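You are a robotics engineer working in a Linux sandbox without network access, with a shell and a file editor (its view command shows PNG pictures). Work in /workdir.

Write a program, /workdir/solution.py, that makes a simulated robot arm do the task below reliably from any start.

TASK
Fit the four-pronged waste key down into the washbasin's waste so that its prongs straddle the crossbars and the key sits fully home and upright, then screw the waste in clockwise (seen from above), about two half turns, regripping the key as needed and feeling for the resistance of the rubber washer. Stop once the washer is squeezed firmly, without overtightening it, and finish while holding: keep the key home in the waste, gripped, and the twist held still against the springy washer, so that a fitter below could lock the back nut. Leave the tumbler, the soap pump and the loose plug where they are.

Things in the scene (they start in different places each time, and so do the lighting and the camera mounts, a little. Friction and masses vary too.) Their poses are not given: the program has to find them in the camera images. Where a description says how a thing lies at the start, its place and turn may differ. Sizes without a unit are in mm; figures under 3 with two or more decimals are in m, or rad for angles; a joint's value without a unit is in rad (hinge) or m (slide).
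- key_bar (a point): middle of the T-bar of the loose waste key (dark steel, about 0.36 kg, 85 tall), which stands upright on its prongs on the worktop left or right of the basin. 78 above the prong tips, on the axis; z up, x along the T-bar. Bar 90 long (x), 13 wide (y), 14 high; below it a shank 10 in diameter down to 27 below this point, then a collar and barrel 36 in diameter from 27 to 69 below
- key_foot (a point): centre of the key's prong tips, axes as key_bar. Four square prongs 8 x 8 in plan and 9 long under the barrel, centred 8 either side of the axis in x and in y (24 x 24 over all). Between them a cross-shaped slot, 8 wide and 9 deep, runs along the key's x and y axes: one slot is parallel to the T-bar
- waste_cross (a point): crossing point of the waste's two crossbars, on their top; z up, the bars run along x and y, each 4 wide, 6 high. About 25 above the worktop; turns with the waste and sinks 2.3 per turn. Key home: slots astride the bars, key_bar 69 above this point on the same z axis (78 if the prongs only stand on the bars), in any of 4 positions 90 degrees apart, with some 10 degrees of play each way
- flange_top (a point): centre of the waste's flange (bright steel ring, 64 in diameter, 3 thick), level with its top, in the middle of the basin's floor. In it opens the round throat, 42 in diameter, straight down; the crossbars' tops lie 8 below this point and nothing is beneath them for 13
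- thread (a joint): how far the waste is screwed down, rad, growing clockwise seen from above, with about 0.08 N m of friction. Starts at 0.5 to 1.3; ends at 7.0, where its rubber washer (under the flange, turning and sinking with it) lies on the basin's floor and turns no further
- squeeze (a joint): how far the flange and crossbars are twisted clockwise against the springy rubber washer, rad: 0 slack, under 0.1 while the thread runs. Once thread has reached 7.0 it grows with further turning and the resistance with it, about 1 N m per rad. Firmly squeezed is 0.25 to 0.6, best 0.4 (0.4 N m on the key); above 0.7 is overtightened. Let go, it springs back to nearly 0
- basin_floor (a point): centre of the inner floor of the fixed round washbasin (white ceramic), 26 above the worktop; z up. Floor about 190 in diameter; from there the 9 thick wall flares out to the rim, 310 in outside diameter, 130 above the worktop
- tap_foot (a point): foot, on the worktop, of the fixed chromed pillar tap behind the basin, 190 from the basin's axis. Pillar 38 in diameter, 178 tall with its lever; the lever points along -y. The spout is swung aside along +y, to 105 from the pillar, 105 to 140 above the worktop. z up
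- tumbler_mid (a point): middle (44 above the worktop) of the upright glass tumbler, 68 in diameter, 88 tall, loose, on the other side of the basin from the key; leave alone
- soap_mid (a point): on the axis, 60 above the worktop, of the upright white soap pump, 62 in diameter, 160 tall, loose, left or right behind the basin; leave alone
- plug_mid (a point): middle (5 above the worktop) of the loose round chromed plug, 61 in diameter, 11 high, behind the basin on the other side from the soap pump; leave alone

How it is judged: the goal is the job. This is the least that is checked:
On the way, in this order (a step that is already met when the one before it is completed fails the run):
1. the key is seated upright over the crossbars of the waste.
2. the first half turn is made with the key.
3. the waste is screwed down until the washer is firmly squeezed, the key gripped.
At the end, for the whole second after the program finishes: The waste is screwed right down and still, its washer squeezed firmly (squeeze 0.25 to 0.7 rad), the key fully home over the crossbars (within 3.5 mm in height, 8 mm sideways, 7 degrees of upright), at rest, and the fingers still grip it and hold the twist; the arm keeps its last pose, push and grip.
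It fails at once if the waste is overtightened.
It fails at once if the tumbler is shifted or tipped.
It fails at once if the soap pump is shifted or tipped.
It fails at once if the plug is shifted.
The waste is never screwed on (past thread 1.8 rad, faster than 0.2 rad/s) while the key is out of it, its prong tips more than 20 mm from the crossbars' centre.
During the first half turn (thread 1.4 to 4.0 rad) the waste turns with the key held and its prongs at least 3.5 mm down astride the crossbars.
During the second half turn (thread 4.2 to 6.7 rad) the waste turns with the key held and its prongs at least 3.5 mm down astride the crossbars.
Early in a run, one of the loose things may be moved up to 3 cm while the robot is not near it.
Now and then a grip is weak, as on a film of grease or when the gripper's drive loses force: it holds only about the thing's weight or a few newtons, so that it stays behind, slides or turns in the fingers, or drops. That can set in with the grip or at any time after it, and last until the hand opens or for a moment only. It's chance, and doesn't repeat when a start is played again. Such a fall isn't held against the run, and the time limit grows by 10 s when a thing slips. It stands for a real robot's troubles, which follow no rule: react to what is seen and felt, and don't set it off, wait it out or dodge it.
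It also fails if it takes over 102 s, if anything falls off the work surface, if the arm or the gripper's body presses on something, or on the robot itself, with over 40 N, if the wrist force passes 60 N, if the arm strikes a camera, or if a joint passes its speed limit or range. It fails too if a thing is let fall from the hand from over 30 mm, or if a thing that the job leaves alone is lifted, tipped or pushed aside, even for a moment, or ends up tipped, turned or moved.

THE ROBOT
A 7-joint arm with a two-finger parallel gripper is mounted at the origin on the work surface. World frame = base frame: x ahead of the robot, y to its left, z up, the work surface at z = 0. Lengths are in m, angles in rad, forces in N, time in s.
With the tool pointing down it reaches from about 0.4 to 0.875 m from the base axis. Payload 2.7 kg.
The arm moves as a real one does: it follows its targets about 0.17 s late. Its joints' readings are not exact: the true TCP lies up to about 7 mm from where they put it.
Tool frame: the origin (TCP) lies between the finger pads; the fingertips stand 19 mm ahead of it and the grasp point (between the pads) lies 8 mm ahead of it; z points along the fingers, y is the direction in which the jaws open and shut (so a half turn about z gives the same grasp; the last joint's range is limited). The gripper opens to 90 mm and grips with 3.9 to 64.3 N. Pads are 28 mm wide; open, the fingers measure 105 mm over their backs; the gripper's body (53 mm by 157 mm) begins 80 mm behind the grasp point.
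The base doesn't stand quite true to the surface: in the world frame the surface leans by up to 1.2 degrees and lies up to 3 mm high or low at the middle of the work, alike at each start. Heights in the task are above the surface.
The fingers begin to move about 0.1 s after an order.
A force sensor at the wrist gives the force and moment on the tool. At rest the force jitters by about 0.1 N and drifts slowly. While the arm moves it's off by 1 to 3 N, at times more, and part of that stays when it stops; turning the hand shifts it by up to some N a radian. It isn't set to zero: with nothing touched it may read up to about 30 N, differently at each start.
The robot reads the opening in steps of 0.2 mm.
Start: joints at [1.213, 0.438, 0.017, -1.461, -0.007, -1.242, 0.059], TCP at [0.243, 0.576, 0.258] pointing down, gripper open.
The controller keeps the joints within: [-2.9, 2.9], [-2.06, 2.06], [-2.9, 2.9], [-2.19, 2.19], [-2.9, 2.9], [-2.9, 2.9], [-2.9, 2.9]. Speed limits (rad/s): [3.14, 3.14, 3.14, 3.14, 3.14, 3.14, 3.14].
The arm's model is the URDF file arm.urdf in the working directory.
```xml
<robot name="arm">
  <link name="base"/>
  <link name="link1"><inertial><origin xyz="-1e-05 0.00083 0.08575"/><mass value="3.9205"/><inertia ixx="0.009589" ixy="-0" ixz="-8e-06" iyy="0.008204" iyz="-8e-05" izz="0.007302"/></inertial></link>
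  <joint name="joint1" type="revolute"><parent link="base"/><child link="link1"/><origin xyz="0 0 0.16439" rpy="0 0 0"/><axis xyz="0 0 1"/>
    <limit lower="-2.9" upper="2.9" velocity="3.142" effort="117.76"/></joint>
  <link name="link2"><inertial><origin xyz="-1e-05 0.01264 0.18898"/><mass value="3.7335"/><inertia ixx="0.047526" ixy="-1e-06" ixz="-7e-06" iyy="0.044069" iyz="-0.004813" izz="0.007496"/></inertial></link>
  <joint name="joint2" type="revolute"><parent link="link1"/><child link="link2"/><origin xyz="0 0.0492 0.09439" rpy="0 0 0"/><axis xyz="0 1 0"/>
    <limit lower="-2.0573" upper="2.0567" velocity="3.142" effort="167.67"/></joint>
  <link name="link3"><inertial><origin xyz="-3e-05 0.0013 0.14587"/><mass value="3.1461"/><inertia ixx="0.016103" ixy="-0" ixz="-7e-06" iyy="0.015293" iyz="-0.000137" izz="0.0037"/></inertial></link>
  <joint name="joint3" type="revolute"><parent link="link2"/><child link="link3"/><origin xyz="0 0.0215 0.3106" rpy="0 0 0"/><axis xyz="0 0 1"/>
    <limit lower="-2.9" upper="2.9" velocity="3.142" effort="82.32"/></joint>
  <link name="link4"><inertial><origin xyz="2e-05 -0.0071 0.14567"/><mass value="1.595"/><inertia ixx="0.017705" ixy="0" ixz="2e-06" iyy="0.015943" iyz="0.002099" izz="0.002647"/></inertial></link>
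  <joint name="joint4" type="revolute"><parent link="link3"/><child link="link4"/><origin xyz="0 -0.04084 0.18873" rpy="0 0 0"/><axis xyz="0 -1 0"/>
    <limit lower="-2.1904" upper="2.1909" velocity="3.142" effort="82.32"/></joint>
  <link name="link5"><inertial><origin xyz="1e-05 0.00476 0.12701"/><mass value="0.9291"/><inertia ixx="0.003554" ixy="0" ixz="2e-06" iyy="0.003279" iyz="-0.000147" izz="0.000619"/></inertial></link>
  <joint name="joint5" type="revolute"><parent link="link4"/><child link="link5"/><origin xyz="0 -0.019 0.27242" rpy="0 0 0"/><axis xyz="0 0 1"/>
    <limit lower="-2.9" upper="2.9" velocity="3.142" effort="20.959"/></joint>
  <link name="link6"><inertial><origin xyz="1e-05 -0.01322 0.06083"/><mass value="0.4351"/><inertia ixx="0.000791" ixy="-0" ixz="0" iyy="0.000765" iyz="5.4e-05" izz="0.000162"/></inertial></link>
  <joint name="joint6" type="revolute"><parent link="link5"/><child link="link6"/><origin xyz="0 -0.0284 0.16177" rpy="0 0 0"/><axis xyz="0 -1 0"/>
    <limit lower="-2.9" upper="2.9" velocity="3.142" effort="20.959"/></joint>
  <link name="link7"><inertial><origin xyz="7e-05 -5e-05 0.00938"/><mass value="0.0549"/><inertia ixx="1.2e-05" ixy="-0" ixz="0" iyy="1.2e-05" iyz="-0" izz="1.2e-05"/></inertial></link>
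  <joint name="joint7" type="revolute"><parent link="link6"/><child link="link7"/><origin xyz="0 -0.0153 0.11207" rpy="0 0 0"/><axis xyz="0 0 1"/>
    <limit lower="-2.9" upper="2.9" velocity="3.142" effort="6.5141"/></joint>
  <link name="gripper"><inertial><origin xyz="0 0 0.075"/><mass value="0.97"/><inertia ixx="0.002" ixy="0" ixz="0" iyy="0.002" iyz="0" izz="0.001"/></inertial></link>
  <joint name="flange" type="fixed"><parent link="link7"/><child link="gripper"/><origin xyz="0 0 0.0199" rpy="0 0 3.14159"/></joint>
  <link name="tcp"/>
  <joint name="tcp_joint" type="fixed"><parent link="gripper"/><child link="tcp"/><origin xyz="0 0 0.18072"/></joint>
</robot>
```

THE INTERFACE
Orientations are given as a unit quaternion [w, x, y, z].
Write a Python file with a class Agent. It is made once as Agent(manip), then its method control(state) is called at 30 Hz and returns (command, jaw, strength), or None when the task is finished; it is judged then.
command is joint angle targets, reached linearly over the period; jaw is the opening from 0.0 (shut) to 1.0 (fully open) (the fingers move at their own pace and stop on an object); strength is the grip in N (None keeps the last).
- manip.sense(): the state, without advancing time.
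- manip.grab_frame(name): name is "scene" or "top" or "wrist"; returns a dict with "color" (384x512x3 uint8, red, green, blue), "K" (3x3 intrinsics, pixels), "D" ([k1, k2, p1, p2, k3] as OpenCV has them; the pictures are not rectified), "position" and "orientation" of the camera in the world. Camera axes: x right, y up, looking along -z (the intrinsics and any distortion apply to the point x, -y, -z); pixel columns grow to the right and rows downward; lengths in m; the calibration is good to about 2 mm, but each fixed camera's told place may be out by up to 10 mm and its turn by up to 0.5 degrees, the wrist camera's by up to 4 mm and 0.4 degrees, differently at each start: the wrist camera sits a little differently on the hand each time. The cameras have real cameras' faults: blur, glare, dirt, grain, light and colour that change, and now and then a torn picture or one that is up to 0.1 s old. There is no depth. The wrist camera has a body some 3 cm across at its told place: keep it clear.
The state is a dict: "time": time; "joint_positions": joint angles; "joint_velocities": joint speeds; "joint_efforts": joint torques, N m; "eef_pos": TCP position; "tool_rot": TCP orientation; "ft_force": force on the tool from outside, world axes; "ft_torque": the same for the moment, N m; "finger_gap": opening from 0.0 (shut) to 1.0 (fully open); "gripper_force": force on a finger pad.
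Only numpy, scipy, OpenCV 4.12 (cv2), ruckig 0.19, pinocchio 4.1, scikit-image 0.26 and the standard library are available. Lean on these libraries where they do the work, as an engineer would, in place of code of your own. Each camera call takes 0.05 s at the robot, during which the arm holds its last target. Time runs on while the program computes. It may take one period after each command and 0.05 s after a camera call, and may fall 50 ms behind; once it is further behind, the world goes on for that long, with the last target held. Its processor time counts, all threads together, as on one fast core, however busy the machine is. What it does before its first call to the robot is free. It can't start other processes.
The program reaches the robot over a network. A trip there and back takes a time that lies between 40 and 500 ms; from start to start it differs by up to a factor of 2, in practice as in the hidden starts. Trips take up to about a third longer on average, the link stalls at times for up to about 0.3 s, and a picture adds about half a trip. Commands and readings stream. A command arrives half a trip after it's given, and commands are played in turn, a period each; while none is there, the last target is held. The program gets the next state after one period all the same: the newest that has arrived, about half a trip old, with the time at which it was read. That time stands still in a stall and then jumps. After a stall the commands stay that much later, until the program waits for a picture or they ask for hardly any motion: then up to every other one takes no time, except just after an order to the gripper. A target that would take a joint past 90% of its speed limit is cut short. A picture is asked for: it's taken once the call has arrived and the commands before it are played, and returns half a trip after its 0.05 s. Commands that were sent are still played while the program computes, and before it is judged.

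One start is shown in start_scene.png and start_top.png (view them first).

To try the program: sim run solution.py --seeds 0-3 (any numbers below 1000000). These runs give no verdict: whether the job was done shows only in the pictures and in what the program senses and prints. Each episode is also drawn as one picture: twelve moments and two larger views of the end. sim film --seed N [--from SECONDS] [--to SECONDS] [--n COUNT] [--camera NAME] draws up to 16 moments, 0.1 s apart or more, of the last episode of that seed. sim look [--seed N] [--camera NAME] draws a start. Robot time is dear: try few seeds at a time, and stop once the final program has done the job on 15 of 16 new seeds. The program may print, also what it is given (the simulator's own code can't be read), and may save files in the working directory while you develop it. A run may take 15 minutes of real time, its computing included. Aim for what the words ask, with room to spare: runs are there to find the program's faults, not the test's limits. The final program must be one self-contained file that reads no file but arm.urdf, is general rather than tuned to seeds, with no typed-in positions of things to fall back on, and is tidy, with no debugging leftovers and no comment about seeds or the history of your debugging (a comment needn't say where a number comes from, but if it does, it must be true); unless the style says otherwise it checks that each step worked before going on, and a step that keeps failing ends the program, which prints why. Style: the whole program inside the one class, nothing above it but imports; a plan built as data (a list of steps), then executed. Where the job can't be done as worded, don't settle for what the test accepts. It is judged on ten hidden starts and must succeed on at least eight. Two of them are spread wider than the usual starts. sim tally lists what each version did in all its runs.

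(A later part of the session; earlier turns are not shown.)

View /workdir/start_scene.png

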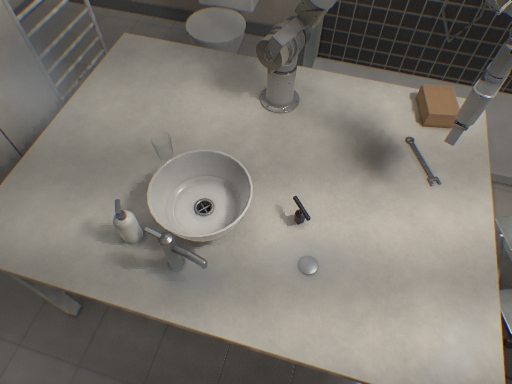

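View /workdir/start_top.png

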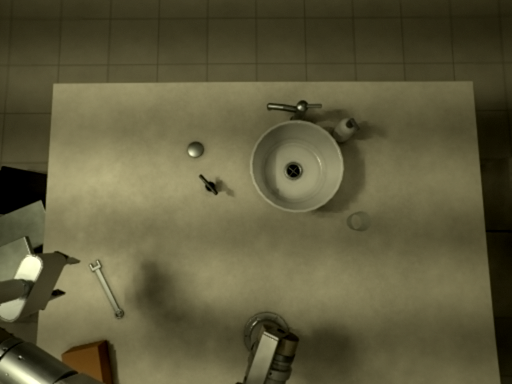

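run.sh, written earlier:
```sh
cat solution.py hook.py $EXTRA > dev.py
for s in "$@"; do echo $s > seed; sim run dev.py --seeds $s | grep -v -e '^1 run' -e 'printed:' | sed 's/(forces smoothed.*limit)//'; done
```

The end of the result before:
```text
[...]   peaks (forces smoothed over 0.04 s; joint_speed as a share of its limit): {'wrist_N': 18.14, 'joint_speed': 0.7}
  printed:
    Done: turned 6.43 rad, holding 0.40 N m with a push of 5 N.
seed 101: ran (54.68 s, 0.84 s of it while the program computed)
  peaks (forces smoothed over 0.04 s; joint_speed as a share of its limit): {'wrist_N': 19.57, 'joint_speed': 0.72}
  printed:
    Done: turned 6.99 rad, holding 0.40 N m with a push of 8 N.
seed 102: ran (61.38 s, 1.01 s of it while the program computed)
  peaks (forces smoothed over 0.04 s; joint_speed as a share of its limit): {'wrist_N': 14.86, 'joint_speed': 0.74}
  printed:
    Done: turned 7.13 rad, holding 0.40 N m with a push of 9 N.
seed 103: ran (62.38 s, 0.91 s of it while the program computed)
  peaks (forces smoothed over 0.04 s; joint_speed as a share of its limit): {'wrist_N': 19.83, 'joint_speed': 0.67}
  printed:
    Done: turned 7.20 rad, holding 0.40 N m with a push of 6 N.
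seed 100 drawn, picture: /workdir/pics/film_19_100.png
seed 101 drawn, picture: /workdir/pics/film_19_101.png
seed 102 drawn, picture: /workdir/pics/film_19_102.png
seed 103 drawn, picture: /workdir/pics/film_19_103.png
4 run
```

```bash
cd /workdir; md5sum solution.py; sim run solution.py --seeds 104-109 | sed 's/(forces smoothed.*limit)//' | grep -v printed:
```

View /workdir/pics/film_19_102.png

```text
f7d495ca6e6588a0b50233b382cf15e5  solution.py
seed 104: ran (62.24 s, 0.88 s of it while the program computed)
  peaks : {'wrist_N': 19.95, 'joint_speed': 0.76}
    Done: turned 7.09 rad, holding 0.39 N m with a push of 7 N.
seed 105: ran (56.56 s, 1.11 s of it while the program computed)
  peaks : {'wrist_N': 16.75, 'joint_speed': 0.82}
    Done: turned 6.74 rad, holding 0.41 N m with a push of 6 N.
seed 106: ran (61.76 s, 0.88 s of it while the program computed)
  peaks : {'wrist_N': 15.49, 'joint_speed': 0.67}
    Done: turned 7.06 rad, holding 0.40 N m with a push of 9 N.
seed 107: ran (55.24 s, 0.99 s of it while the program computed)
  peaks : {'wrist_N': 11.56, 'joint_speed': 0.73}
    Done: turned 6.49 rad, holding 0.40 N m with a push of 9 N.
seed 108: ran (56.43 s, 1.07 s of it while the program computed)
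  peaks : {'wrist_N': 11.16, 'joint_speed': 0.77}
    Done: turned 6.75 rad, holding 0.40 N m with a push of 9 N.
seed 109: ran (58.8 s, 1.07 s of it while the program computed)
  peaks : {'wrist_N': 13.36, 'joint_speed': 0.67}
    Done: turned 7.10 rad, holding 0.41 N m with a push of 6 N.
seed 104 drawn, picture: /workdir/pics/film_25_104.png
seed 105 drawn, picture: /workdir/pics/film_25_105.png
seed 106 drawn, picture: /workdir/pics/film_25_106.png
seed 107 drawn, picture: /workdir/pics/film_25_107.png
seed 108 drawn, picture: /workdir/pics/film_25_108.png
seed 109 drawn, picture: /workdir/pics/film_25_109.png
6 run
```

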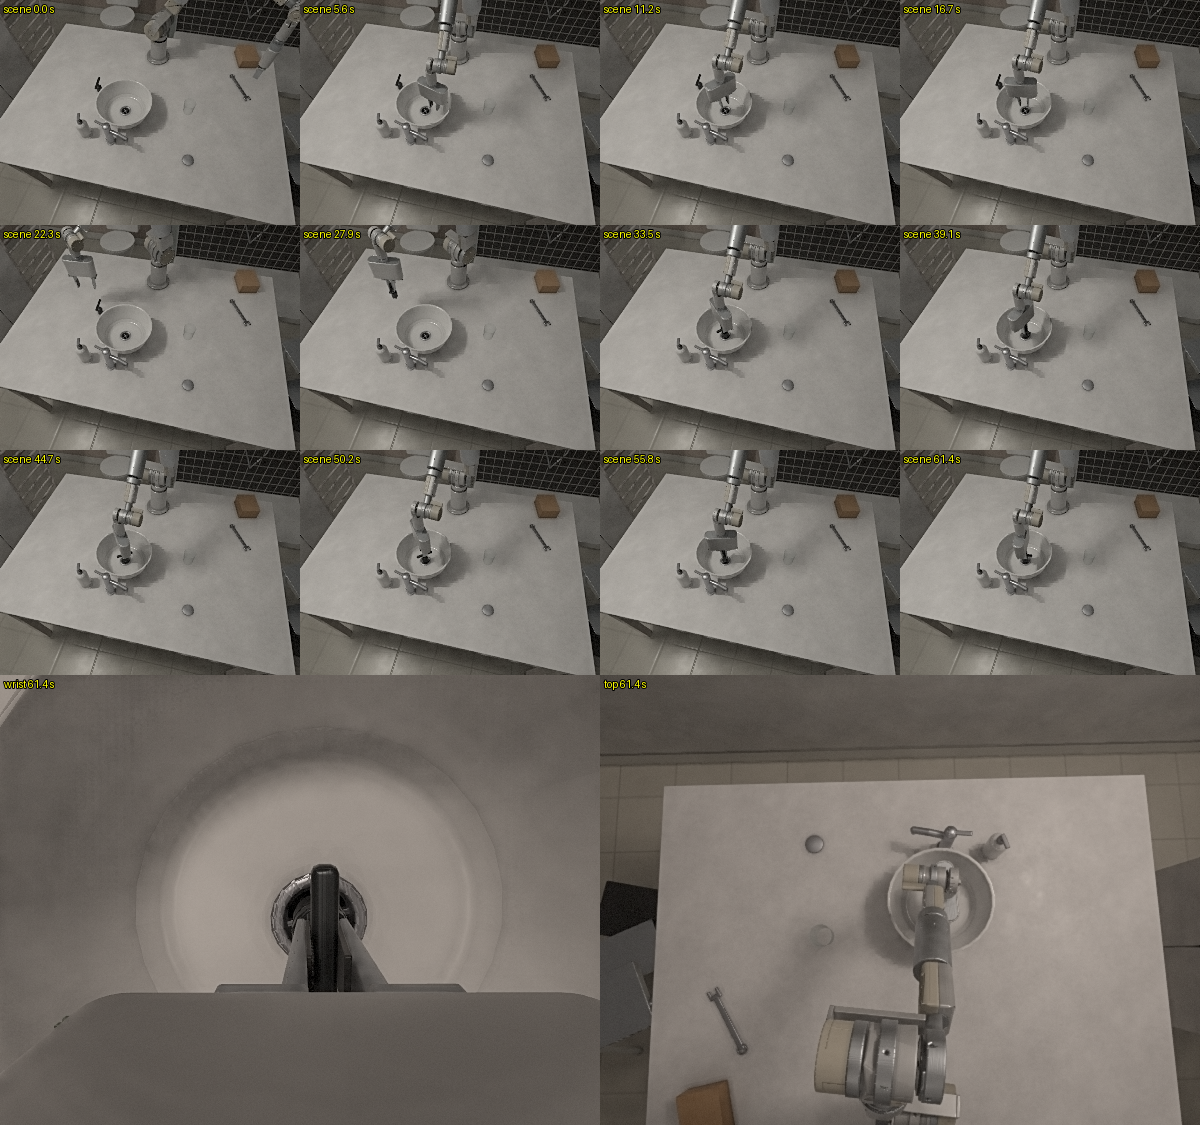

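```bash
cd /workdir; sim run solution.py --seeds 110-115 | sed 's/(forces smoothed.*limit)//' | grep -v printed:; sim tally; python3 -c "
import cv2,numpy as np,glob
T=[]
for s in range(100,116):
    im=cv2.imread(glob.glob(f'pics/film_*_{s}.png')[0]); T.append(np.hstack([im[800:1020,240:400],cv2.resize(im[760:1040,740:1100],(283,220))]))
cv2.imwrite('m.png',np.vstack([np.hstack(T[i:i+4]) for i in range(0,16,4)]))"
```

View /workdir/m.png

```text
seed 110: ran (58.01 s, 0.82 s of it while the program computed)
  peaks : {'wrist_N': 13.73, 'joint_speed': 0.73}
    Done: turned 6.58 rad, holding 0.40 N m with a push of 8 N.
seed 111: ran (59.28 s, 0.84 s of it while the program computed)
  peaks : {'wrist_N': 14.79, 'joint_speed': 0.82}
    Done: turned 6.81 rad, holding 0.40 N m with a push of 7 N.
seed 112: ran (62.93 s, 0.9 s of it while the program computed)
  peaks : {'wrist_N': 17.41, 'joint_speed': 0.83}
    Done: turned 6.99 rad, holding 0.40 N m with a push of 8 N.
seed 113: ran (68.49 s, 1.29 s of it while the program computed)
  peaks : {'wrist_N': 48.93, 'joint_speed': 0.73}
    56.7 s: 'seat key' failed: the key stopped 7 mm short of home
    60.0 s: 'measure key' failed: the key's outline does not match
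    62.2 s: 'measure key' failed: the key's outline does not match
    64.4 s: 'measure key' failed: the key's outline does not match
    66.6 s: 'measure key' failed: the key's outline does not match
    Giving up: 'measure key' keeps failing.
seed 114: ran (55.18 s, 0.94 s of it while the program computed)
  peaks : {'wrist_N': 13.6, 'joint_speed': 0.84}
    Done: turned 6.57 rad, holding 0.40 N m with a push of 9 N.
seed 115: ran (62.19 s, 1.2 s of it while the program computed)
  peaks : {'wrist_N': 15.61, 'joint_speed': 0.79}
    Done: turned 6.91 rad, holding 0.40 N m with a push of 4 N.
seed 110 drawn, picture: /workdir/pics/film_31_110.png
seed 111 drawn, picture: /workdir/pics/film_31_111.png
seed 112 drawn, picture: /workdir/pics/film_31_112.png
seed 113 drawn, picture: /workdir/pics/film_31_113.png
seed 114 drawn, picture: /workdir/pics/film_31_114.png
seed 115 drawn, picture: /workdir/pics/film_31_115.png
6 run
version 1, probe.py: 2 runs, on seeds 0-1; peak wrist force 0 N, highest fall 0 mm, largest shift of a thing to be left alone 0 mm
version 2, probe.py: 3 runs, on seeds 11,23,32; peak wrist force 19 N, highest fall 0 mm, largest shift of a thing to be left alone 0 mm
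version 3, dev.py: 2 runs, on seeds 0,11; peak wrist force 19 N, highest fall 0 mm, largest shift of a thing to be left alone 0 mm
version 4, dev.py: 4 runs, on seeds 11,13,15,30; peak wrist force 17 N, highest fall 0 mm, largest shift of a thing to be left alone 0 mm
version 5, dev.py: 2 runs, on seeds 15,23; peak wrist force 18 N, highest fall 0 mm, largest shift of a thing to be left alone 0 mm
version 6, dev.py: 2 runs, on seeds 40-41; peak wrist force 19 N, highest fall 13 mm, largest shift of a thing to be left alone 0 mm
version 7, solution.py as it stands: 16 runs, on seeds 100-115; peak wrist force 49 N, highest fall 0 mm, largest shift of a thing to be left alone 0 mm
```

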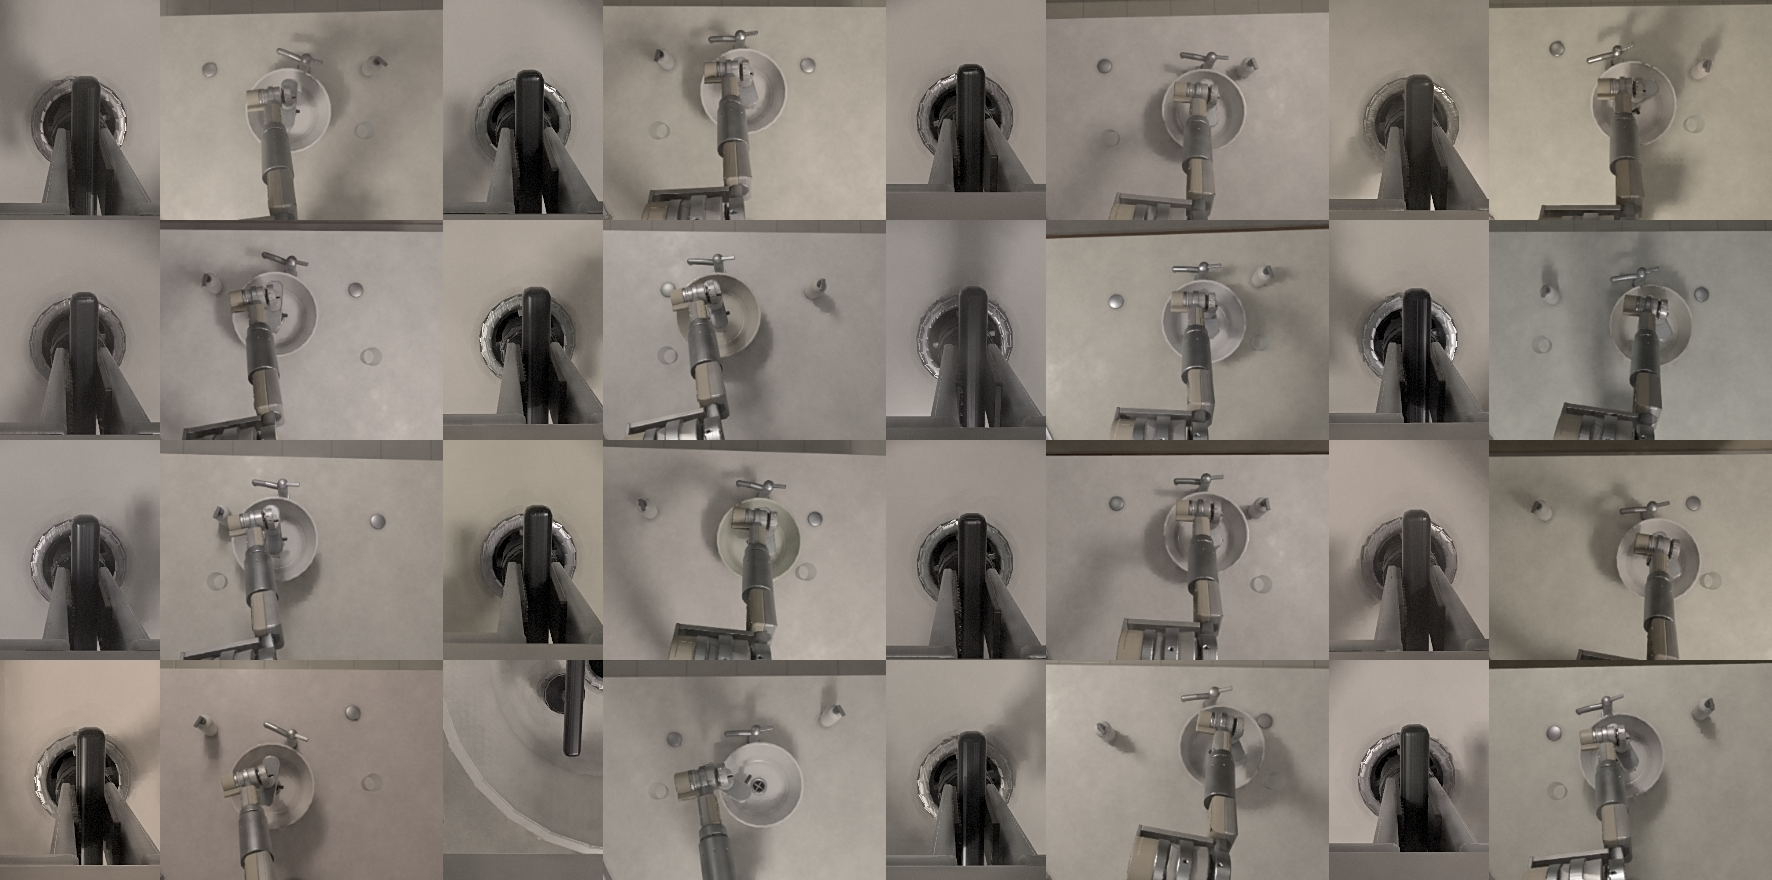

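```bash
cd /workdir; a=$(sim film --seed 113 --from 17 --to 62 --n 16 --camera wrist | grep -o '/workdir.*png'); cp $a m1.png; a=$(sim film --seed 113 --from 19 --to 34 --n 16 --camera scene| grep -o '/workdir.*png'); cp $a m2.png
```

View /workdir/m1.png

View /workdir/m2.png

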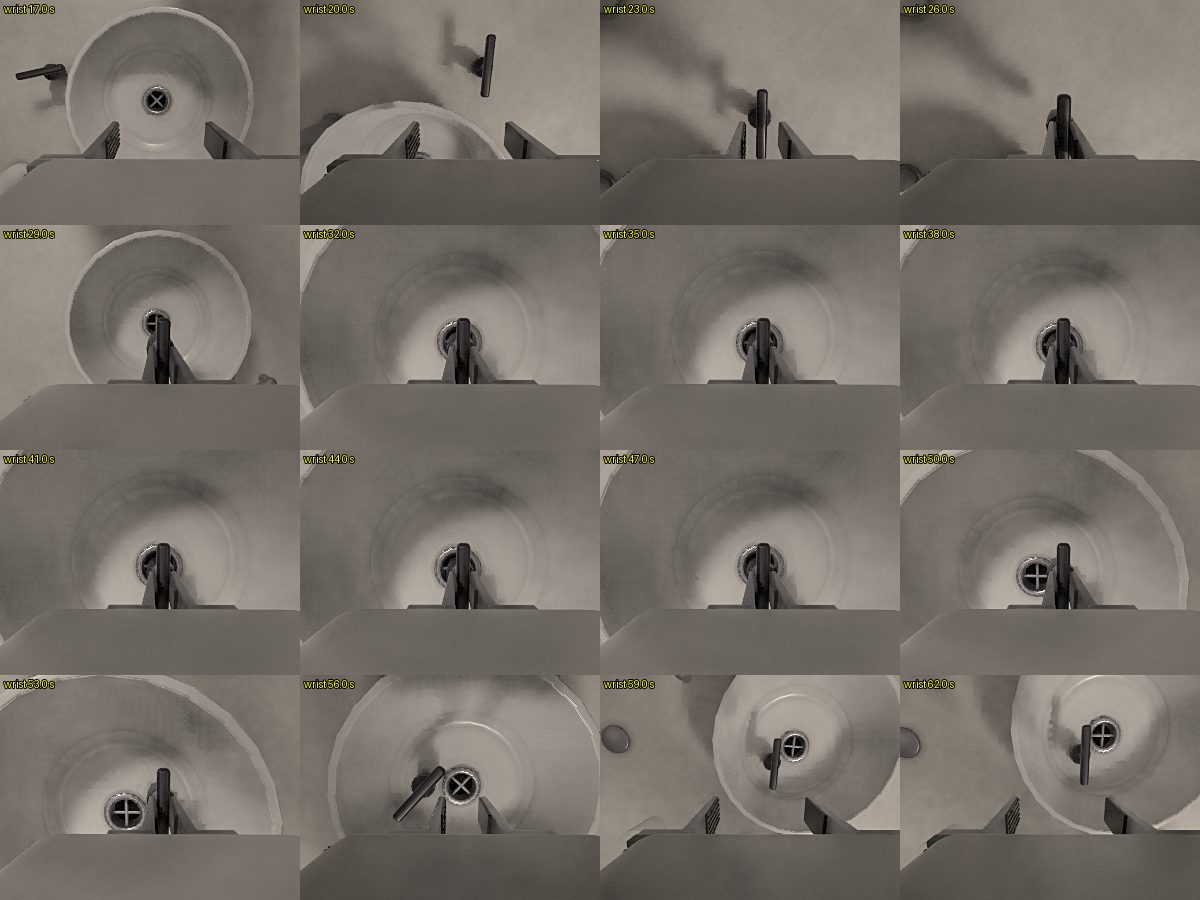

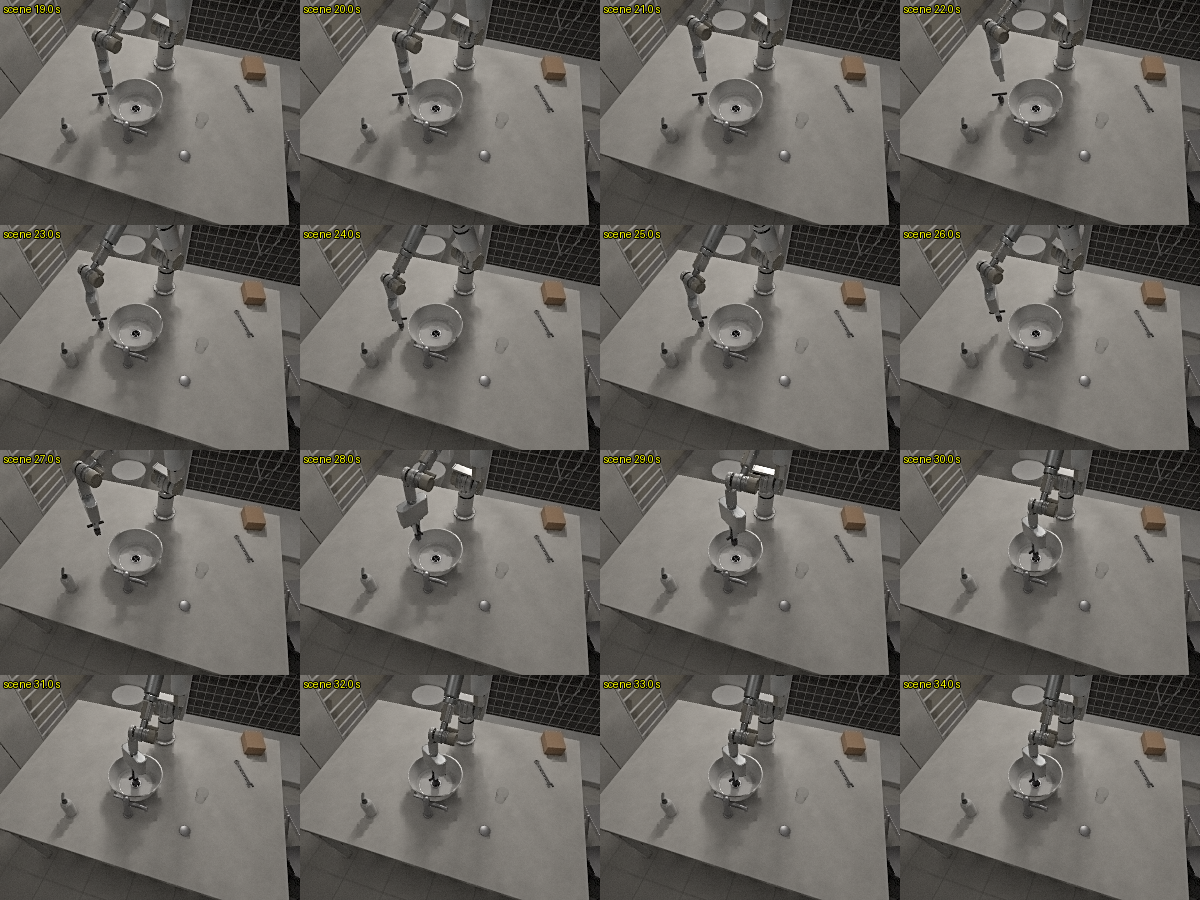

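```bash
cd /workdir; rm -rf d __pycache__ base.py probe.py dev.py hook.py inj.py ed.py fits.py plot.py run.sh seed t1.py t2.py t3.py v2.py m.png m1.png m2.png m3.png; md5sum solution.py; grep -niE "seed|debug|pickle|open\(" solution.py; ls; sim tally | tail -1
```

```text
f7d495ca6e6588a0b50233b382cf15e5  solution.py
arm.urdf
pics
solution.py
start_scene.png
start_top.png
version 7, solution.py as it stands: 16 runs, on seeds 100-115; peak wrist force 49 N, highest fall 0 mm, largest shift of a thing to be left alone 0 mm
```

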